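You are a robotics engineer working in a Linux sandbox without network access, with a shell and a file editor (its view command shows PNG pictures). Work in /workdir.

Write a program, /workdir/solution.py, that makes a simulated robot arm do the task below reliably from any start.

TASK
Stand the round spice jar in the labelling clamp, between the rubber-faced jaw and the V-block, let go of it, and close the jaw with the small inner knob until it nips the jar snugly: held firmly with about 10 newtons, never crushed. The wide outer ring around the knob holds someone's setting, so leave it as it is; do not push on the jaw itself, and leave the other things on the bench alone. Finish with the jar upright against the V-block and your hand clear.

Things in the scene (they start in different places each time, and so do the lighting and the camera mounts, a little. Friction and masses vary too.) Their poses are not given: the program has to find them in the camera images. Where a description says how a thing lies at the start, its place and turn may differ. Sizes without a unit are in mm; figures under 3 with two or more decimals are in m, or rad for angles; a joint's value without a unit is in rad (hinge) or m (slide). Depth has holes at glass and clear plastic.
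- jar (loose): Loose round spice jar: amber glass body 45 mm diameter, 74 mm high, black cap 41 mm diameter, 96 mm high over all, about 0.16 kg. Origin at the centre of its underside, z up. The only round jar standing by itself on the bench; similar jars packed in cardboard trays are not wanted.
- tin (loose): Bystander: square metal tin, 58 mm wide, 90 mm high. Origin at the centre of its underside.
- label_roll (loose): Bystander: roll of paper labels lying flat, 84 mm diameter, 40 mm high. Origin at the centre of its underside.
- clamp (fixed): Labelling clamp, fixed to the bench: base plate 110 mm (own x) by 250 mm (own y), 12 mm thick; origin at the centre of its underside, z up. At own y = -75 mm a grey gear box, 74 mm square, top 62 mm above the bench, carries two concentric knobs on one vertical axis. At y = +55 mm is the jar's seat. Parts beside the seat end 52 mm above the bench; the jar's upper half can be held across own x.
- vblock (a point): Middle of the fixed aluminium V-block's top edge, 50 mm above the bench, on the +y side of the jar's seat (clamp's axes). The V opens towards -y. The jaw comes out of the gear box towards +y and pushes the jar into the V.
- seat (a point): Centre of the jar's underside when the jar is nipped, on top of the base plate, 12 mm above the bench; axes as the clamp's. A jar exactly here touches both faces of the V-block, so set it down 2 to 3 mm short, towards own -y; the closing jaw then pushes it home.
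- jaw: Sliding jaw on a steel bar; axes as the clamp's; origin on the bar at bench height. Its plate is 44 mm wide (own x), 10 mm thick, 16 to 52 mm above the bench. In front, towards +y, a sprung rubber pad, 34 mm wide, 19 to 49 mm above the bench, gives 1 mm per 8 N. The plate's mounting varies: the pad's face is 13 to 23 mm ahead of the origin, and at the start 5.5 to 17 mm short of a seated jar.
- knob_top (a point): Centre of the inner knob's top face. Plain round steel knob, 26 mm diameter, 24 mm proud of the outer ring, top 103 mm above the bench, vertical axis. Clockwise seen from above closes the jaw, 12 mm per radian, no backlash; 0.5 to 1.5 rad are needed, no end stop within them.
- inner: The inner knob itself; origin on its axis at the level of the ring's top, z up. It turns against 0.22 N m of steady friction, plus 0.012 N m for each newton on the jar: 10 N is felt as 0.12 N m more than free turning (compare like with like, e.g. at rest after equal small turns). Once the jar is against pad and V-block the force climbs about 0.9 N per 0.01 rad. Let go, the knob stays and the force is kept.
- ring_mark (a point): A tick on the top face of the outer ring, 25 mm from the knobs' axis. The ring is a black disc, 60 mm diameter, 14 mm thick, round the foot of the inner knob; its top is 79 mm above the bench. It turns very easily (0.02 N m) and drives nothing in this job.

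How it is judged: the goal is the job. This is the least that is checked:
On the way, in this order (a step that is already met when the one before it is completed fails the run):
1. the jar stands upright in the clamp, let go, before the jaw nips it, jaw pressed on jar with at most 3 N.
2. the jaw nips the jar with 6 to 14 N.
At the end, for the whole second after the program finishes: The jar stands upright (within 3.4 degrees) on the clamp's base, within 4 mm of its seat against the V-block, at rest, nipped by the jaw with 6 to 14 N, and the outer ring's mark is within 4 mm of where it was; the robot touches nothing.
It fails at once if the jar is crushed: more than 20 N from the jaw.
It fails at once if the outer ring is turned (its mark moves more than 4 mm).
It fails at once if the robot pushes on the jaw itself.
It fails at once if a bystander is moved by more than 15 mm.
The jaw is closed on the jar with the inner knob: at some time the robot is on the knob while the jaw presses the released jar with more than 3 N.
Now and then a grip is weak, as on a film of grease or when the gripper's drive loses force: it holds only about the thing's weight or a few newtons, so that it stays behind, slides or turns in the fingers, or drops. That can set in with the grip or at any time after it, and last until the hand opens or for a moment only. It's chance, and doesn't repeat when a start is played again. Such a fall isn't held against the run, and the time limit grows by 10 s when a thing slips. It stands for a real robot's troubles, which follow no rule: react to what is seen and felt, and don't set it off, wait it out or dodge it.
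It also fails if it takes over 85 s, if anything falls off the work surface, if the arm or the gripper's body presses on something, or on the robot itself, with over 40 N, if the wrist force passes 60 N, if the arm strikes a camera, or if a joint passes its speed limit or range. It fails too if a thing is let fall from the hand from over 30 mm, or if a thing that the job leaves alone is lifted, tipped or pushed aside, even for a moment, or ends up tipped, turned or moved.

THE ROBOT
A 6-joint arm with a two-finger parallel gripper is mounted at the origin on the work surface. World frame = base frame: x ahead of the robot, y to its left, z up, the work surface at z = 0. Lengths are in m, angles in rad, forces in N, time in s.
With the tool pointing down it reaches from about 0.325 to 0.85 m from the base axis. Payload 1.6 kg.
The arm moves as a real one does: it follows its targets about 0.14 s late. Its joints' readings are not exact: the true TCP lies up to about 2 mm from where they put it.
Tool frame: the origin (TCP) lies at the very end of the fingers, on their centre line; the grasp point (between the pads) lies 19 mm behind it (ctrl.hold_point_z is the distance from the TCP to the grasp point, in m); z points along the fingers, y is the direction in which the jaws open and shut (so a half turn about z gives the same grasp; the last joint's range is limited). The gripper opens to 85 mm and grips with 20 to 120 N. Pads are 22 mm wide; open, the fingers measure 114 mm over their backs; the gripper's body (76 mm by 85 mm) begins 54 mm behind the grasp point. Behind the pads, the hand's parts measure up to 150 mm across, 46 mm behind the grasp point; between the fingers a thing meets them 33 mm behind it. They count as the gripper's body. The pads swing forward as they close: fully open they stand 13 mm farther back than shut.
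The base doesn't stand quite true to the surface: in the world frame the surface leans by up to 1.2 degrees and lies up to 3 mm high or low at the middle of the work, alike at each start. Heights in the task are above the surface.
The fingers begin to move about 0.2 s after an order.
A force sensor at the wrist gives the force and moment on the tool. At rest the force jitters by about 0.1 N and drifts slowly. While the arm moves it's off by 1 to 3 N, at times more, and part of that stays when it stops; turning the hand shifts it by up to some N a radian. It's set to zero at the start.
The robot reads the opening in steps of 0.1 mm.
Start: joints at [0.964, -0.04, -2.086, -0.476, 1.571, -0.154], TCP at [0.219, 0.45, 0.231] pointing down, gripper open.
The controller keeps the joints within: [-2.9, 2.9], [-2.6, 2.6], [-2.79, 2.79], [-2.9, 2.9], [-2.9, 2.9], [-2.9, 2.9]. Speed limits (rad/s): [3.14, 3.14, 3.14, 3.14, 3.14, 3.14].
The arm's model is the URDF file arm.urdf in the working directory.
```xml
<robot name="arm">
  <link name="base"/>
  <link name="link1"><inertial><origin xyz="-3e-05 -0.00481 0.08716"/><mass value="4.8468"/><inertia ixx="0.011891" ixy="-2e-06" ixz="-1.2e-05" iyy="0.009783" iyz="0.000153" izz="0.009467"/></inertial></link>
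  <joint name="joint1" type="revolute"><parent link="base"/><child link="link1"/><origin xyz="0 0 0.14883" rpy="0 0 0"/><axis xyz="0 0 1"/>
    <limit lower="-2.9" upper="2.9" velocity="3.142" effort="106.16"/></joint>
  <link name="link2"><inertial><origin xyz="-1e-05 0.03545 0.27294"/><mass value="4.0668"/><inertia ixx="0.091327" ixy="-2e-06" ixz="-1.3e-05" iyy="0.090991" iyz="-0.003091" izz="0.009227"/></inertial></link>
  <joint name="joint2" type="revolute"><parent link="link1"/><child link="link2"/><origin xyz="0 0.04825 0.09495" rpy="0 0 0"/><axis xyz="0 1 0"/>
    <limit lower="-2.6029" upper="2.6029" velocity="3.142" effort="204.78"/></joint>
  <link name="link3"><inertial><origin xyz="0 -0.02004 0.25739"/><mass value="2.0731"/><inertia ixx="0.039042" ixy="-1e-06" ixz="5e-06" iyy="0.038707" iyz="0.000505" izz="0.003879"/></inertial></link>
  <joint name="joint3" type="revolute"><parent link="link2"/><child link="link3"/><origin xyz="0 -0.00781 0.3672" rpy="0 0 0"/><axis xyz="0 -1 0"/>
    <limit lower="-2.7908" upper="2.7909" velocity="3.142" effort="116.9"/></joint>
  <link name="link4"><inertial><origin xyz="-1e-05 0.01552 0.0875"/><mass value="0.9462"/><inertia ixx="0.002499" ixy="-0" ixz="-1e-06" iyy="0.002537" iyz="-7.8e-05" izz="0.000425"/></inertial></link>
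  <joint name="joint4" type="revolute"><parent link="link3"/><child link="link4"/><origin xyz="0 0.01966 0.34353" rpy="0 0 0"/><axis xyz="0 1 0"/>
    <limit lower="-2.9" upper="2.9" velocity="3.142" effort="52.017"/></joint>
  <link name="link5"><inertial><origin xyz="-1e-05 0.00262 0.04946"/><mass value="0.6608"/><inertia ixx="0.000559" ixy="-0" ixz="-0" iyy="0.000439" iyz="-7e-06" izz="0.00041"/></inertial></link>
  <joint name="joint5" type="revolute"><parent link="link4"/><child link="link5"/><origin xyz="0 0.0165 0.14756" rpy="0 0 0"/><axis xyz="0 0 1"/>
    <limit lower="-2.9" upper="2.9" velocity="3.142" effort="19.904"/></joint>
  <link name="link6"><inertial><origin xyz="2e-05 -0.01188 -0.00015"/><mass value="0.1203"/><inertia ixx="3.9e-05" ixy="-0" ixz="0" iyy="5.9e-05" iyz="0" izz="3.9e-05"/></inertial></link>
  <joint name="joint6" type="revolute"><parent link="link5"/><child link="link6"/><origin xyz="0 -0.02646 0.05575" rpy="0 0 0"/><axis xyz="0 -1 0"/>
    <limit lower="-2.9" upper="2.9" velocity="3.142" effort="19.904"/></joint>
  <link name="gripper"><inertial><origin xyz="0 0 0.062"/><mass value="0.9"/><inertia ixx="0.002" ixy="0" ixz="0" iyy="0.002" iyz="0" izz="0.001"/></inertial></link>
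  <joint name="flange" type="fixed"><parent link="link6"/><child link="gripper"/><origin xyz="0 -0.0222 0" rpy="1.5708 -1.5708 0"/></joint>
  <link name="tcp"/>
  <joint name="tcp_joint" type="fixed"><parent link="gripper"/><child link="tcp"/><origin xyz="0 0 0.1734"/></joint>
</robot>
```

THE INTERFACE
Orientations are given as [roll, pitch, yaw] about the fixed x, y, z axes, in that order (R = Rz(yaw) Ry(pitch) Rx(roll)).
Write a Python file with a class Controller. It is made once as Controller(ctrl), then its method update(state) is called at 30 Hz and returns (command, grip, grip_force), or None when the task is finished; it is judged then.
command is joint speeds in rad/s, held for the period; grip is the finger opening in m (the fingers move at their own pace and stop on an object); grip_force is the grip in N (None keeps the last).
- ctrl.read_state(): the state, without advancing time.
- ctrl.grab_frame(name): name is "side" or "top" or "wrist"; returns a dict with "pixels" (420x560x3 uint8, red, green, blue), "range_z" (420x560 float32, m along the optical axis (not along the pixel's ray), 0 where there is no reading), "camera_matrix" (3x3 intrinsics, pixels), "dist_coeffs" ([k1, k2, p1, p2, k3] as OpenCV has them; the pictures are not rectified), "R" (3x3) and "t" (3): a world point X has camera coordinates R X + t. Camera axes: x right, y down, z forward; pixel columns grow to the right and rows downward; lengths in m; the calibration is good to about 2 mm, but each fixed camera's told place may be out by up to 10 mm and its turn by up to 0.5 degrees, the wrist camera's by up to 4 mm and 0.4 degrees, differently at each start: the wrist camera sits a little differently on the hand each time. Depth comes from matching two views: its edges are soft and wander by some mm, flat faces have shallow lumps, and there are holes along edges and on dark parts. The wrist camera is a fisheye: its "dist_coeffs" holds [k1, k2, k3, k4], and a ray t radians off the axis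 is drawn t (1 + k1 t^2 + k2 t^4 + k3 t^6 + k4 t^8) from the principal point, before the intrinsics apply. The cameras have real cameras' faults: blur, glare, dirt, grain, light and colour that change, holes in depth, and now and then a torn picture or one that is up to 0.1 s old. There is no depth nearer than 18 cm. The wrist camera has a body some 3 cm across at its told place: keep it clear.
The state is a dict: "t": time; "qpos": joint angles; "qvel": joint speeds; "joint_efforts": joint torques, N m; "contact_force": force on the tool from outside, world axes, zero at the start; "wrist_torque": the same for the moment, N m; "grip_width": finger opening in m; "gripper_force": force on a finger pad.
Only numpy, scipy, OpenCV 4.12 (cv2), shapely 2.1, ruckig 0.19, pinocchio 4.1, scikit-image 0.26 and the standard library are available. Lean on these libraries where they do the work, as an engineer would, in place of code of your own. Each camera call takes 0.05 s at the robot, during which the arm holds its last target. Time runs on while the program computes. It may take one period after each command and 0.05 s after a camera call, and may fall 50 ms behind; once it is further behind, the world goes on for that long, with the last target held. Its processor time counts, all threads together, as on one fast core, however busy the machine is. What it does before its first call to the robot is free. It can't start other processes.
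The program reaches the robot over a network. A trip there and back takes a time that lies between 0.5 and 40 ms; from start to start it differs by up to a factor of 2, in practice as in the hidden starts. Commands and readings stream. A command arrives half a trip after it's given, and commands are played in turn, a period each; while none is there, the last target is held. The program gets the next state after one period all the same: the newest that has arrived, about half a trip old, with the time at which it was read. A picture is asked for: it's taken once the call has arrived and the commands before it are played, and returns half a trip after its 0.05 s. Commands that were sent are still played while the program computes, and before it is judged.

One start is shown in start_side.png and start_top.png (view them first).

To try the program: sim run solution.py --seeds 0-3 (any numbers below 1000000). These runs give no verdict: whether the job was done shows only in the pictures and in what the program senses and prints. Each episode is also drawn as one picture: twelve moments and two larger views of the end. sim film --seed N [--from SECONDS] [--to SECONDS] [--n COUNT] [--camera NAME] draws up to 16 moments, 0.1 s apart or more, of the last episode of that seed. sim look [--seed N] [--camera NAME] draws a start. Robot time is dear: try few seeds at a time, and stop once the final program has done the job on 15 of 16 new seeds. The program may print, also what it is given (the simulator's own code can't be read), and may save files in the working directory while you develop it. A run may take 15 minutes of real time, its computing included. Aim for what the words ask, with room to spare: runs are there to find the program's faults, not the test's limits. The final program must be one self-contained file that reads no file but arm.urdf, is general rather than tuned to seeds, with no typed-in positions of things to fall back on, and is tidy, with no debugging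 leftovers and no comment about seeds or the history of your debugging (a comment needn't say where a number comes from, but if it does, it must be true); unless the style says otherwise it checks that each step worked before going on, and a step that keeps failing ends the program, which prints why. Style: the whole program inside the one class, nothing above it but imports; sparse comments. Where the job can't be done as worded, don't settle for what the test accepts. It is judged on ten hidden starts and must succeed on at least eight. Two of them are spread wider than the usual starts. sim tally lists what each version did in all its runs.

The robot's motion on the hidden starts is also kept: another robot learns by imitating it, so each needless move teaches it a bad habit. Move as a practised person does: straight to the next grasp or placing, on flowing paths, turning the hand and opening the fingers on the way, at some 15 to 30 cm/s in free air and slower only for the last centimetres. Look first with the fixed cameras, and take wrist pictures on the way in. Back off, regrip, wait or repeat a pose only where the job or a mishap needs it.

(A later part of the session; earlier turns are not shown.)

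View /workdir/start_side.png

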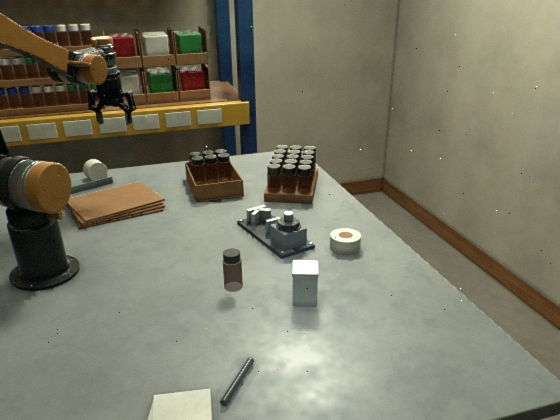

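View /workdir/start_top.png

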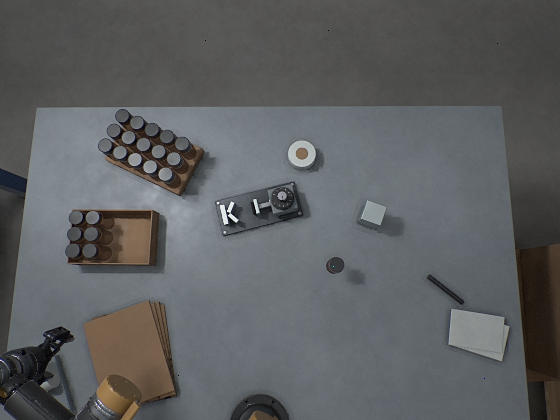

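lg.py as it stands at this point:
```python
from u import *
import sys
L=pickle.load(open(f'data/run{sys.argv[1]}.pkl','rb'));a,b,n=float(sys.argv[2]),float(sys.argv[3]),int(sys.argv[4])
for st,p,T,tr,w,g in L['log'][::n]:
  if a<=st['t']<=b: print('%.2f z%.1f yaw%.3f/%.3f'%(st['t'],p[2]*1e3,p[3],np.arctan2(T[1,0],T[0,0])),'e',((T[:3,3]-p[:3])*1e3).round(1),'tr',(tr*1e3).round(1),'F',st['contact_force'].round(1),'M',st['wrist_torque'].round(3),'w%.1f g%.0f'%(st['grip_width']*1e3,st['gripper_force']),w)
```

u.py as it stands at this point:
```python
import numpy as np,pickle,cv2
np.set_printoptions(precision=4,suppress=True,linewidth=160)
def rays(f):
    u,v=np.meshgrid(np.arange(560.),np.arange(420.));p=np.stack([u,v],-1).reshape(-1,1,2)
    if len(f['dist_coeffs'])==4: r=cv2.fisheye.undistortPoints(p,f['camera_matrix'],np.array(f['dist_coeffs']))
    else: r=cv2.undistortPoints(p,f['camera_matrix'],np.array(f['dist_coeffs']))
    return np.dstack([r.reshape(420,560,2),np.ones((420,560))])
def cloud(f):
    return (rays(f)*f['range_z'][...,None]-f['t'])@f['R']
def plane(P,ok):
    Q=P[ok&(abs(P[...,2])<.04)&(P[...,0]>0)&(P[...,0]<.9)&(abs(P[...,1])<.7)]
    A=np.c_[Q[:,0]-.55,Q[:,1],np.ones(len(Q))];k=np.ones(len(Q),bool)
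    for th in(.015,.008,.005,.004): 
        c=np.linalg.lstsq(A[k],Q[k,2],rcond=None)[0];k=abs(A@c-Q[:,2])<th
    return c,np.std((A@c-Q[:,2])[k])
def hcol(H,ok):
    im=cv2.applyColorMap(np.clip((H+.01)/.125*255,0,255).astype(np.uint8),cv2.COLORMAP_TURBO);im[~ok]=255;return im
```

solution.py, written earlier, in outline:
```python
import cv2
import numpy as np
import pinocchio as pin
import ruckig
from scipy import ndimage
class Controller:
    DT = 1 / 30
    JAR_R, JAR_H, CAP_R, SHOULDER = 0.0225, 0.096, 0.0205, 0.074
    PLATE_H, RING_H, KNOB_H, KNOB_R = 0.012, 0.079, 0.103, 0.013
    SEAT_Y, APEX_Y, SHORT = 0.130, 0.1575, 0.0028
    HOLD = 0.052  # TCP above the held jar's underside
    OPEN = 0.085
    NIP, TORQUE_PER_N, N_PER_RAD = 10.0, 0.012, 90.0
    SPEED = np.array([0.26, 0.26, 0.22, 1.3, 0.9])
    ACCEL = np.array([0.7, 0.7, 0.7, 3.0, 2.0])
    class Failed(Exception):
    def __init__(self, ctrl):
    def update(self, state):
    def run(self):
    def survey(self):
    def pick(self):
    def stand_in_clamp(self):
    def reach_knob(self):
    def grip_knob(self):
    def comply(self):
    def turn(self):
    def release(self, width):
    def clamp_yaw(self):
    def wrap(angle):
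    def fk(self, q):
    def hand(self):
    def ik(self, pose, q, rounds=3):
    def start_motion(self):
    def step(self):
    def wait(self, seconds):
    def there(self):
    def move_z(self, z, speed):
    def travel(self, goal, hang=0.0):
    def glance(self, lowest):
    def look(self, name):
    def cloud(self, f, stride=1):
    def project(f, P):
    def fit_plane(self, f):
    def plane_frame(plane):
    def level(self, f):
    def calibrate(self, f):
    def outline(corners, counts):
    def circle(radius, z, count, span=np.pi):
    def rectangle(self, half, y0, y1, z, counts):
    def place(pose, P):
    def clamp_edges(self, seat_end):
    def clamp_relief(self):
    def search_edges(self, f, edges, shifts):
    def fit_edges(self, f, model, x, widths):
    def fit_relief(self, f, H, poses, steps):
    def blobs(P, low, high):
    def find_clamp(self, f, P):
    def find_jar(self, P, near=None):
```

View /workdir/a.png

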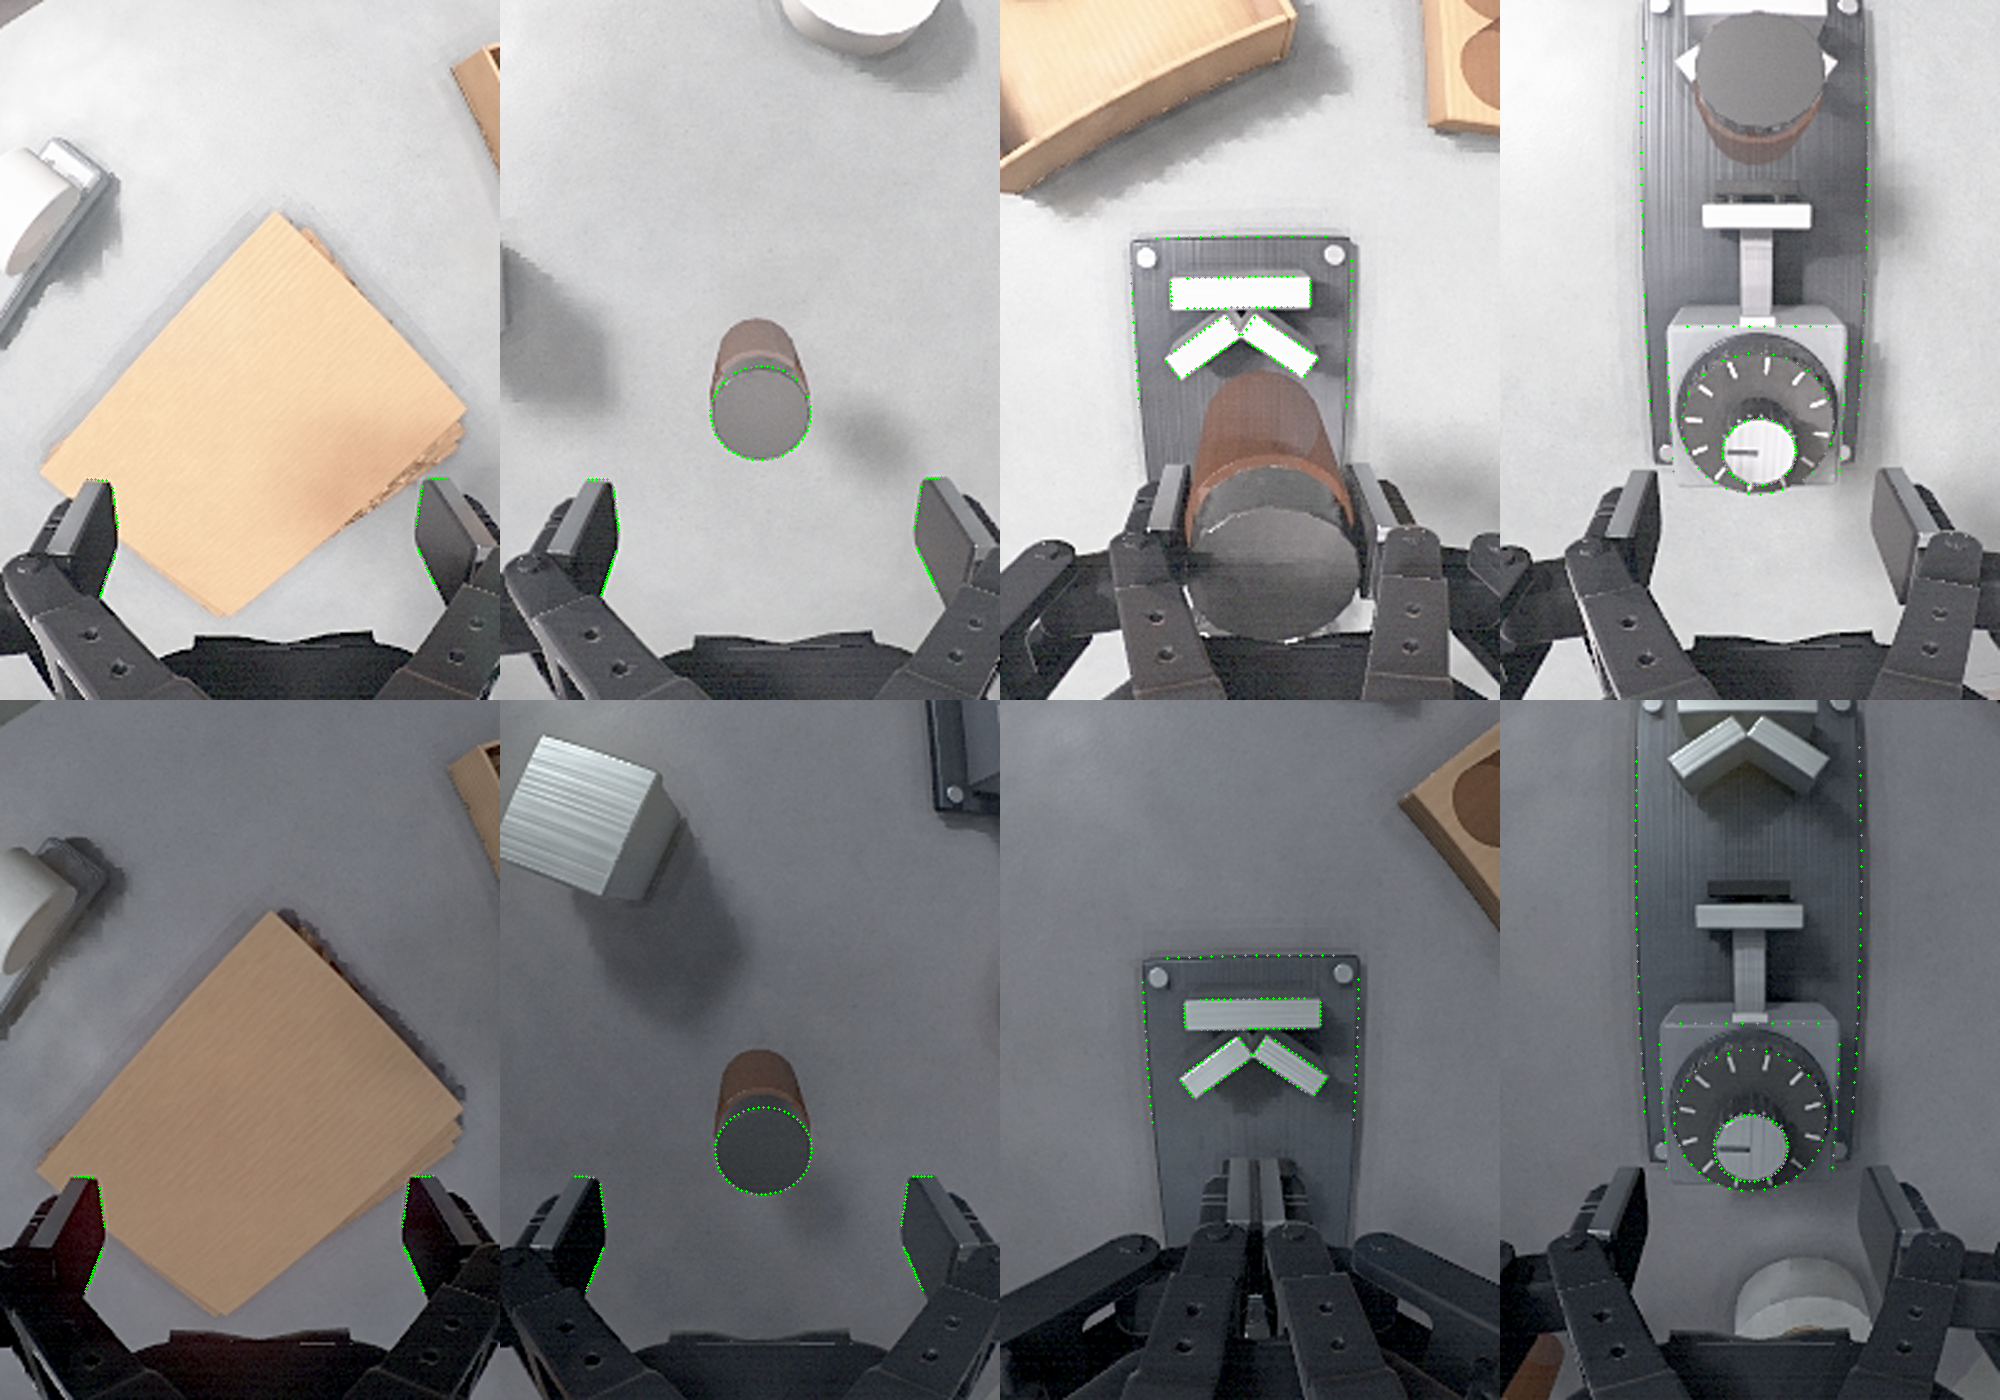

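```bash
cd /workdir; python3 lg.py 1 4.8 7.4 2; python3 lg.py 0 21.9 23.1 1 | cut -c1-28,60-150; sim film --seed 1 --from 5.5 --to 8 --n 12 --camera side
```

```text
4.80 z55.3 yaw1.959/1.960 e [-0.2  0.8  8. ] tr [-0.9  0.1  0. ] F [ 0.5  0.7 -0.1] M [ 0.016 -0.004 -0.009] w66.0 g0 pick/move_z
4.87 z55.3 yaw1.959/1.960 e [-0.3  0.9  3.8] tr [-0.9 -0.1  0. ] F [ 0.7  0.6 -0.4] M [ 0.017 -0.002 -0.006] w66.0 g0 pick/wait
4.93 z55.3 yaw1.959/1.961 e [-0.1  0.8  1.8] tr [-0.8 -0.3  0. ] F [ 0.1  0.4 -0.1] M [ 0.004 -0.004 -0.007] w66.0 g0 pick/wait
5.00 z55.3 yaw1.959/1.961 e [0.  0.8 1.1] tr [-0.8 -0.4  0. ] F [0.1 0.1 0.1] M [ 0.009 -0.011 -0.008] w66.0 g0 pick/wait
5.07 z55.3 yaw1.959/1.961 e [0.  0.7 0.8] tr [-0.9 -0.6  0. ] F [0.2 0.1 0. ] M [ 0.008 -0.006 -0.004] w62.4 g0 pick/wait
5.13 z55.3 yaw1.959/1.961 e [-0.   0.5  0.5] tr [-0.9 -0.7  0. ] F [0.6 0.6 0.1] M [ 0.011 -0.008 -0.006] w52.9 g0 pick/wait
5.20 z55.3 yaw1.959/1.961 e [0.1 0.3 0.7] tr [-0.9 -0.7  0. ] F [ 1.8 -0.6 -0.7] M [-0.107 -0.198 -0.01 ] w43.9 g32 pick/wait
5.27 z55.3 yaw1.959/1.961 e [0.1 0.2 0.7] tr [-0.9 -0.8  0. ] F [0.7 0.8 1.5] M [ 0.009 -0.016 -0.001] w43.9 g32 pick/wait
5.33 z55.3 yaw1.959/1.961 e [0.1 0.1 0.7] tr [-0.9 -0.8  0. ] F [0.3 1.2 2.1] M [ 0.042  0.041 -0.009] w43.9 g32 pick/wait
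5.40 z55.3 yaw1.959/1.961 e [0.1 0.2 0.6] tr [-0.9 -0.8  0. ] F [0.4 0.4 2. ] M [ 0.017 -0.012 -0.011] w43.9 g32 pick/wait
5.47 z55.3 yaw1.959/1.960 e [0.  0.2 0.4] tr [-0.9 -0.9  0. ] F [-0.   0.7  0.7] M [ 0.    -0.044 -0.01 ] w44.6 g11 pick/wait
5.53 z55.3 yaw1.959/1.960 e [0.  0.3 0.3] tr [-0.9 -0.9  0. ] F [0.6 0.5 0.9] M [ 0.007 -0.025 -0.007] w44.7 g4 pick/wait
5.60 z55.3 yaw1.959/1.960 e [-0.   0.3  0.2] tr [-0.9 -1.   0. ] F [0.3 0.7 0.4] M [ 0.001 -0.043 -0.003] w44.9 g4 pick/wait
5.67 z55.3 yaw1.959/1.960 e [-0.   0.3  0.1] tr [-0.9 -1.1  0. ] F [0.1 0.8 0.5] M [ 0.069 -0.029 -0.005] w44.9 g4 pick/wait
5.73 z55.3 yaw1.959/1.960 e [-0.1  0.2  0.1] tr [-0.9 -1.1  0. ] F [0.3 0.9 0.1] M [ 0.066 -0.034  0.004] w44.9 g4 pick/wait
5.80 z55.3 yaw1.959/1.960 e [-0.1  0.   0.1] tr [-0.9 -1.1  0. ] F [ 0.4  0.8 -0.1] M [ 0.063 -0.032 -0.002] w44.9 g4 pick/wait
5.87 z55.6 yaw1.959/1.960 e [-0.1 -0.1 -0.1] tr [-0.9 -1.1  0. ] F [ 0.6  0.8 -0.1] M [ 0.052 -0.034 -0.003] w44.9 g4 stand_in_clamp/travel
5.93 z57.5 yaw1.959/1.960 e [-0.1 -0.3 -1.9] tr [-0.8 -1.   0. ] F [ 0.3  0.6 -0.3] M [ 0.056 -0.036 -0.003] w44.9 g4 stand_in_clamp/travel
6.00 z62.4 yaw1.959/1.960 e [-0.1 -0.3 -6.8] tr [-0.8 -1.   0. ] F [0.1 0.3 0.7] M [ 0.035 -0.087 -0.003] w44.9 g4 stand_in_clamp/travel
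6.07 z70.3 yaw1.959/1.960 e [ -0.7  -0.  -14.6] tr [-0.7 -1.   0. ] F [ 0.6  0.4 -0.8] M [ 0.024 -0.068 -0.012] w44.9 g4 stand_in_clamp/travel
6.13 z81.4 yaw1.959/1.960 e [ -1.    0.1 -22.3] tr [-0.5 -1.   0. ] F [ 0.8  1.1 -1.3] M [ 0.033 -0.057 -0.003] w44.9 g3 stand_in_clamp/travel
6.20 z95.0 yaw1.959/1.960 e [ -0.8  -0.2 -28.6] tr [-0.4 -1.   0. ] F [-0.3  1.3 -0.6] M [0.003 0.007 0.001] w44.9 g2 stand_in_clamp/travel
6.27 z109.6 yaw1.959/1.960 e [ -0.5  -0.8 -32.9] tr [-0.2 -0.8  0. ] F [0.1 0.7 0.3] M [ 0.008 -0.007  0.002] w43.9 g0 stand_in_clamp/travel
6.33 z124.3 yaw1.959/1.960 e [ -0.2  -1.2 -35.3] tr [-0.2 -0.8  0. ] F [-0.3  0.7 -1.9] M [ 0.006  0.027 -0.007] w40.6 g6 stand_in_clamp/travel
6.40 z138.9 yaw1.959/1.960 e [ -0.2  -3.5 -36.1] tr [-0.2 -0.8  0. ] F [0.5 1.7 0.4] M [ 0.007 -0.017 -0.003] w38.8 g0 stand_in_clamp/travel
6.47 z152.7 yaw1.959/1.960 e [ -0.2  -8.4 -35.4] tr [-0.2 -0.8  0. ] F [ 0.4  0.2 -0.7] M [-0.014 -0.012 -0.002] w28.2 g0 stand_in_clamp/travel
6.53 z164.1 yaw1.959/1.959 e [ -0.5 -15.4 -32.3] tr [-0.2 -0.8  0. ] F [ 0.3  0.2 -0. ] M [-0.034 -0.004 -0.007] w17.5 g0 stand_in_clamp/travel
6.60 z172.4 yaw1.959/1.959 e [ -0.5 -22.7 -26.6] tr [-0.2 -0.8  0. ] F [ 0.1  0.1 -0.3] M [-0.038 -0.002 -0.008] w6.8 g0 stand_in_clamp/travel
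6.67 z177.5 yaw1.959/1.959 e [ -0.4 -30.3 -19.6] tr [-0.2 -0.8  0. ] F [-0.5 -0.8  1.2] M [-0.03   0.008 -0.002] w0.1 g0 stand_in_clamp/travel
6.73 z179.7 yaw1.959/1.958 e [  0.5 -37.7 -11.1] tr [-0.2 -0.8  0. ] F [-0.  -1.8  1.9] M [-0.047 -0.013 -0.002] w0.0 g0 stand_in_clamp/travel
6.80 z180.1 yaw1.959/1.958 e [  1.  -42.5  -4.2] tr [-0.2 -0.8  0. ] F [-0.4  0.4 -0.7] M [-0.044 -0.013 -0.012] w0.0 g0 stand_in_clamp/travel
6.87 z180.1 yaw1.959/1.959 e [  0.8 -44.3  -0.9] tr [-0.2 -0.8  0. ] F [1.1 0.9 0.2] M [-0.004  0.001 -0.015] w0.0 g0 stand_in_clamp/travel
6.93 z180.1 yaw1.959/1.959 e [  0.4 -44.6   0.2] tr [-0.2 -0.8  0. ] F [-1.4  0.7  0. ] M [ 0.006 -0.    -0.01 ] w0.0 g0 stand_in_clamp/travel
7.00 z180.1 yaw1.959/1.960 e [  0.3 -44.6   0.5] tr [-0.2 -0.8  0. ] F [-0.2  0.2 -0.1] M [ 0.011 -0.007 -0.003] w0.0 g0 stand_in_clamp/travel
7.07 z180.1 yaw1.959/1.960 e [  0.3 -44.6   0.7] tr [-0.2 -0.8  0. ] F [ 0.7 -0.1 -0. ] M [ 0.012 -0.008 -0.004] w0.0 g0 stand_in_clamp/travel
7.13 z180.1 yaw1.959/1.960 e [  0.3 -44.6   0.8] tr [-0.2 -0.8  0. ] F [-0.3  1.8  1. ] M [ 0.006 -0.006 -0.003] w0.0 g0 stand_in_clamp/travel
7.20 z180.1 yaw1.959/1.960 e [  0.4 -44.6   0.9] tr [-0.2 -0.8  0. ] F [-0.6  0.9 -0.6] M [ 0.008 -0.004 -0.004] w0.0 g0 stand_in_clamp/travel
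7.27 z180.1 yaw1.959/1.960 e [  0.4 -44.6   0.9] tr [-0.2 -0.8  0. ] F [ 0.4 -0.7 -0.3] M [ 0.009 -0.009  0.   ] w0.0 g0 stand_in_clamp/travel
7.33 z180.1 yaw1.959/1.960 e [  0.4 -44.5   0.9] tr [-0.2 -0.8  0. ] F [-0.3  0.1  0.4] M [ 0.012 -0.009 -0.002] w0.0 g0 stand_in_clamp/travel
7.40 z180.1 yaw1.959/1.960 e [  0.4 -44.5   0.9] tr [-0.2 -0.8  0. ] F [ 0.1 -0.4  0.1] M [ 0.009 -0.004 -0.013] w0.0 g0 stand_in_clamp/travel
21.90 z86.1 yaw0.135/0.159 e.2] F [4.7 4.3 5.5] M [ 0.986 -0.814  0.228] w23.8 g71 turn/comply
21.93 z86.1 yaw0.130/0.154 e.2] F [4.9 4.1 5.9] M [ 0.967 -0.797  0.23 ] w23.8 g71 turn/comply
21.97 z86.1 yaw0.125/0.149 e.2] F [4.6 4.1 5.3] M [ 0.949 -0.79   0.224] w23.8 g71 turn/comply
22.00 z86.1 yaw0.120/0.144 e.2] F [4.4 4.1 5.4] M [ 0.923 -0.794  0.223] w23.8 g71 turn/comply
22.03 z86.1 yaw0.115/0.139 e.3] F [4.6 3.9 5.2] M [ 0.907 -0.797  0.227] w23.8 g71 turn/comply
22.07 z86.1 yaw0.110/0.134 e.3] F [5.  3.8 5.2] M [ 0.926 -0.799  0.23 ] w23.8 g71 turn/comply
22.10 z86.1 yaw0.105/0.129 e.3] F [4.6 3.6 5.1] M [ 0.913 -0.81   0.238] w23.8 g71 turn/comply
22.13 z86.1 yaw0.100/0.124 e.4] F [4.7 3.6 4.5] M [ 0.902 -0.809  0.243] w23.8 g71 turn/comply
22.17 z86.1 yaw0.095/0.119 e.4] F [4.6 3.7 4.2] M [ 0.9   -0.81   0.233] w23.8 g71 turn/comply
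22.20 z86.1 yaw0.090/0.114 e.4] F [4.7 3.6 4.1] M [ 0.891 -0.803  0.231] w23.8 g71 turn/comply
22.23 z86.1 yaw0.085/0.109 e.4] F [4.2 3.5 4.4] M [ 0.885 -0.796  0.243] w23.8 g71 turn/comply
22.27 z86.1 yaw0.080/0.104 e F [4.6 3.6 4.4] M [ 0.873 -0.787  0.238] w23.8 g71 turn/comply
22.30 z86.1 yaw0.075/0.099 e F [4.5 3.8 4. ] M [ 0.865 -0.789  0.248] w23.8 g71 turn/comply
22.33 z86.1 yaw0.070/0.094 e F [4.8 3.7 4.1] M [ 0.857 -0.773  0.25 ] w23.8 g71 turn/comply
22.37 z86.1 yaw0.065/0.089 e F [4.4 4.  4.1] M [ 0.853 -0.765  0.257] w23.8 g71 turn/comply
22.40 z86.1 yaw0.060/0.084 e F [4.2 3.5 4. ] M [ 0.85  -0.748  0.257] w23.8 g71 turn/comply
22.43 z86.1 yaw0.055/0.079 e F [4.5 3.6 4.1] M [ 0.843 -0.742  0.267] w23.8 g71 turn/comply
22.47 z86.1 yaw0.050/0.074 e F [4.  3.3 3.7] M [ 0.835 -0.731  0.269] w23.8 g71 turn/comply
22.50 z86.1 yaw0.045/0.069 e F [4.2 3.2 3.9] M [ 0.824 -0.715  0.276] w23.8 g71 turn/comply
22.53 z86.1 yaw0.041/0.064 e F [4.3 3.2 3.8] M [ 0.821 -0.728  0.277] w23.8 g71 turn/comply
22.57 z86.1 yaw0.039/0.059 e F [4.7 2.8 3.2] M [ 0.793 -0.804  0.285] w23.8 g71 turn/comply
22.60 z86.1 yaw0.039/0.054 e F [4.5 2.9 2.6] M [ 0.772 -0.849  0.286] w23.8 g71 turn/comply
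22.63 z86.1 yaw0.040/0.050 e F [4.6 2.4 2.2] M [ 0.75  -0.843  0.292] w23.8 g71 turn/comply
22.67 z86.1 yaw0.041/0.046 e F [4.5 2.3 2.4] M [ 0.741 -0.826  0.292] w23.8 g71 turn/comply
22.70 z86.1 yaw0.042/0.044 e F [4.5 2.6 2.3] M [ 0.729 -0.802  0.297] w23.8 g71 turn/comply
22.73 z86.1 yaw0.042/0.042 e F [4.3 2.7 2.4] M [ 0.718 -0.795  0.295] w23.8 g71 turn/comply
22.77 z86.1 yaw0.042/0.042 e F [4.8 2.1 1.6] M [ 0.689 -0.849  0.301] w23.8 g71 turn/comply
22.80 z86.1 yaw0.042/0.041 e F [5.3 2.  0.4] M [ 0.648 -0.914  0.296] w23.8 g71 turn/comply
22.83 z86.1 yaw0.042/0.041 e F [5.6 1.9 0.3] M [ 0.608 -0.95   0.288] w23.8 g71 turn/comply
22.87 z86.1 yaw0.042/0.041 e F [5.7 1.8 0.2] M [ 0.587 -0.918  0.296] w23.8 g71 turn/comply
22.90 z86.1 yaw0.042/0.041 e F [5.  1.4 0.1] M [ 0.579 -0.886  0.298] w23.8 g71 turn/comply
22.93 z86.1 yaw0.042/0.041 e F [4.6 1.5 0.2] M [ 0.537 -0.812  0.287] w23.8 g71 turn/comply
22.97 z86.1 yaw0.042/0.041 e F [ 4.4  0.8 -0.5] M [ 0.49  -0.807  0.274] w23.8 g71 turn/comply
23.00 z86.1 yaw0.042/0.042 e F [ 4.7  0.7 -1. ] M [ 0.436 -0.828  0.268] w23.8 g71 turn/comply
23.03 z86.1 yaw0.042/0.042 e F [ 4.6  0.5 -1.5] M [ 0.383 -0.82   0.259] w23.8 g71 turn/comply
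23.07 z86.1 yaw0.042/0.042 e F [ 4.3 -0.  -2. ] M [ 0.321 -0.805  0.259] w23.8 g71 turn/comply
23.10 z86.1 yaw0.042/0.042 e F [ 4.4 -0.  -2.6] M [ 0.265 -0.784  0.256] w23.8 g71 turn/comply
picture: /workdir/pics/part_0_1.png
```

```bash
cd /workdir; cat > v.py <<'E'
from u import *
from solution import *
L=pickle.load(open('data/run0.pkl','rb'))
S=[(st,T) for st,p,T,tr,w,g in L['log'] if 15.8<st['t']<20.5]
M=np.array([s['wrist_torque'] for s,T in S]);F=np.array([s['contact_force'] for s,T in S]);tau=np.array([-s['wrist_torque']@T[:3,2] for s,T in S])
c=Controller(None)
tau=np.array([-s['wrist_torque']@c.fk(s['qpos']).rotation[:,2] for s,T in S])
A=np.c_[F,np.ones(len(F))];k=np.linalg.lstsq(A,tau,rcond=None)[0]
print(M[:,2].std(),tau.mean(),tau.std(),k,(A@k-tau).std())
for i in range(8):
  d=pickle.load(open(f'data/s{i}.pkl','rb'))
  for n in('top','side','wrist'):
    g=[np.float32(f['pixels'].mean(2)) for f in d[n]]
    for a in (1,2):
      sh=np.array([cv2.phaseCorrelate(cv2.GaussianBlur(g[0][r:r+60],(0,0),1),cv2.GaussianBlur(g[a][r:r+60],(0,0),1),cv2.createHanningWindow((560,60),5))[0][0] for r in range(0,420,60)])
      if abs(sh).max()>.6: print(i,n,a,sh.round(1))
f=L['fr'][4][0];f['cam']=L['mount']
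E=np.concatenate([c.circle(.0205,-.096,60),c.circle(.0225,0,25,1.2),c.circle(.0205,-.074,25,1.1)])
m=lambda x:(E+[0,0,.06])@pin.rpy.rpyToMatrix(0,x[2],0).T+[x[0],0,x[1]-.06]
x,q=c.fit_edges(f,m,[0,.053,0],(3,2,2));print(x,q)
im=cv2.resize(f['pixels'][190:330,230:350,::-1],None,fx=7,fy=7,interpolation=cv2.INTER_CUBIC);im2=cv2.resize(hcol(f['range_z']-.18,f['range_z']>0)[190:330,230:350],None,fx=7,fy=7,interpolation=0)
for p in c.project(f,m(x)[:,0]):
  for I in(im,im2):cv2.circle(I,tuple(((p-[230,190]+.5)*7).astype(int)),2,(0,255,0),-1)
cv2.imwrite('a.png',np.hstack([im,im2]))
E
python3 v.py
```

View /workdir/a.png

```text
0.007276977040941832 0.21997720661240702 0.004073237991610149 [ 0.0004 -0.0013 -0.0002  0.2198] 0.003793724455076409
6 top 1 [-0.  -0.8  0.1  0.  -0.  -0.   0. ]
6 top 2 [ 0.1  0.8  0.  -0.   0.  -0.   0. ]
[ 0.0008  0.0517 -0.0303] 0.5181818181818182
```

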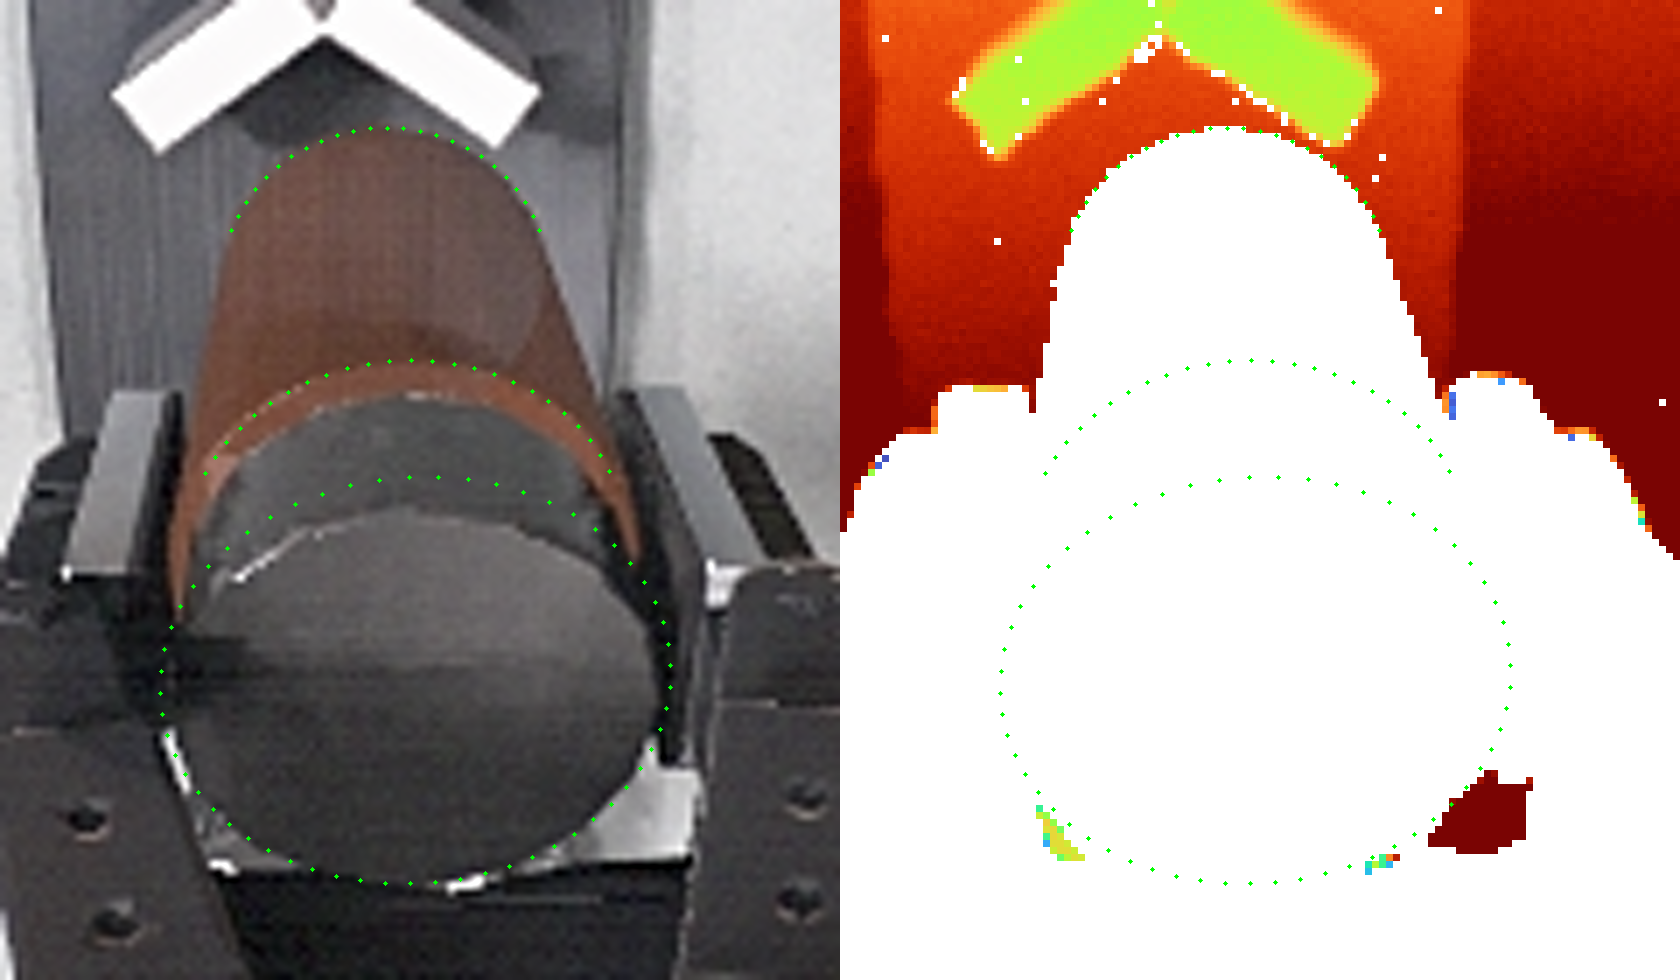

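```bash
cd /workdir; cat > v.py <<'E'
from u import *
from solution import *
L=pickle.load(open('data/run0.pkl','rb'));c=Controller(None)
f=L['fr'][4][0];f['cam']=L['mount']
def m(x): return np.concatenate([c.circle(x[2],-.096,60),c.circle(.0225,0,25,1.3),c.circle(x[3],-.074,25,1.1),c.circle(.0225,-.074,25,1.1)])+[x[0],x[4],x[1]]
print(c.fit_edges(f,m,[-.001,.053,.0193,.0195,0],(3,2,2)))
class K:
  def grab_frame(s,n): return s.f
k=K();o=[]
for i in (0,1,2,5,6,7):
  d=pickle.load(open(f'data/w{i}.pkl','rb'))
  for j in(1,2):
    c=Controller(k);k.f,st,_=d['fr'][j];f=c.look('wrist');f['cam']=f['cam']*c.plane_frame(c.fit_plane(f));T=c.fk(st['qpos']);yaw=np.arctan2(T.rotation[1,0],T.rotation[0,0])
    if j==1: jar=c.find_jar(c.cloud(f),d['jar'][:2])
    m1=lambda x:c.place([x[0],x[1],yaw],c.circle(x[2],.096,60))
    x,q=c.fit_edges(f,m1,[*jar,.0195],(4,2,2))
    g=dict(f,pixels=np.dstack([(f['range_z']>0)*60.]*3))
    m2=lambda x:c.place([x[0],x[1],yaw],c.circle(.0225,0,30,1.3))
    y,q2=c.fit_edges(g,m2,x[:2],(4,2,2));z,q3=c.fit_edges(f,m2,x[:2],(4,2,2))
    print(i,j,x,round(q,2),(y-x[:2])*1e3,round(q2,2),(z-x[:2])*1e3,round(q3,2))
E
python3 v.py
```

```text
(array([-0.0014,  0.0534,  0.0201,  0.0194, -0.0002]), np.float64(0.7037037037037037))
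0 1 [ 0.635  -0.2838  0.0222] 0.58 [-0.9042 -3.0914] 1.0 [-0.8386 -3.06  ] 1.0
0 2 [ 0.6343 -0.2866  0.0199] 0.87 [ 0.0284 -0.3294] 1.0 [-0.047  -0.2924] 1.0
1 1 [ 0.6267 -0.2899  0.0229] 0.53 [ 0.9831 -3.6372] 1.0 [ 1.151 -3.622] 1.0
1 2 [ 0.6274 -0.2927  0.0203] 0.85 [ 0.2479 -0.7942] 1.0 [ 0.3434 -0.8412] 1.0
2 1 [ 0.5808 -0.2798  0.0223] 0.58 [-1.5175 -2.9791] 1.0 [-1.5676 -2.9557] 1.0
2 2 [ 0.5793 -0.282   0.0202] 0.85 [-0.3901 -0.8488] 1.0 [-0.3867 -0.8838] 1.0
5 1 [ 0.5008 -0.1035  0.0202] 0.88 [-0.3193 -0.7806] 1.0 [-0.2066 -0.779 ] 1.0
5 2 [ 0.5006 -0.1035  0.0202] 0.87 [-0.0268 -0.8118] 1.0 [-0.142  -0.8262] 1.0
6 1 [ 0.5846 -0.1684  0.0217] 0.53 [-0.1688 -2.8473] 1.0 [-0.0323 -2.9484] 1.0
6 2 [ 0.5844 -0.1704  0.02  ] 0.95 [ 0.0515 -0.8862] 1.0 [ 0.0829 -0.9262] 1.0
7 1 [ 0.5023 -0.4471  0.0202] 0.87 [-0.0719 -0.8741] 1.0 [-0.2239 -0.9242] 1.0
7 2 [ 0.5022 -0.447   0.0202] 0.88 [-0.2372 -0.8812] 1.0 [-0.2207 -0.9465] 1.0
```

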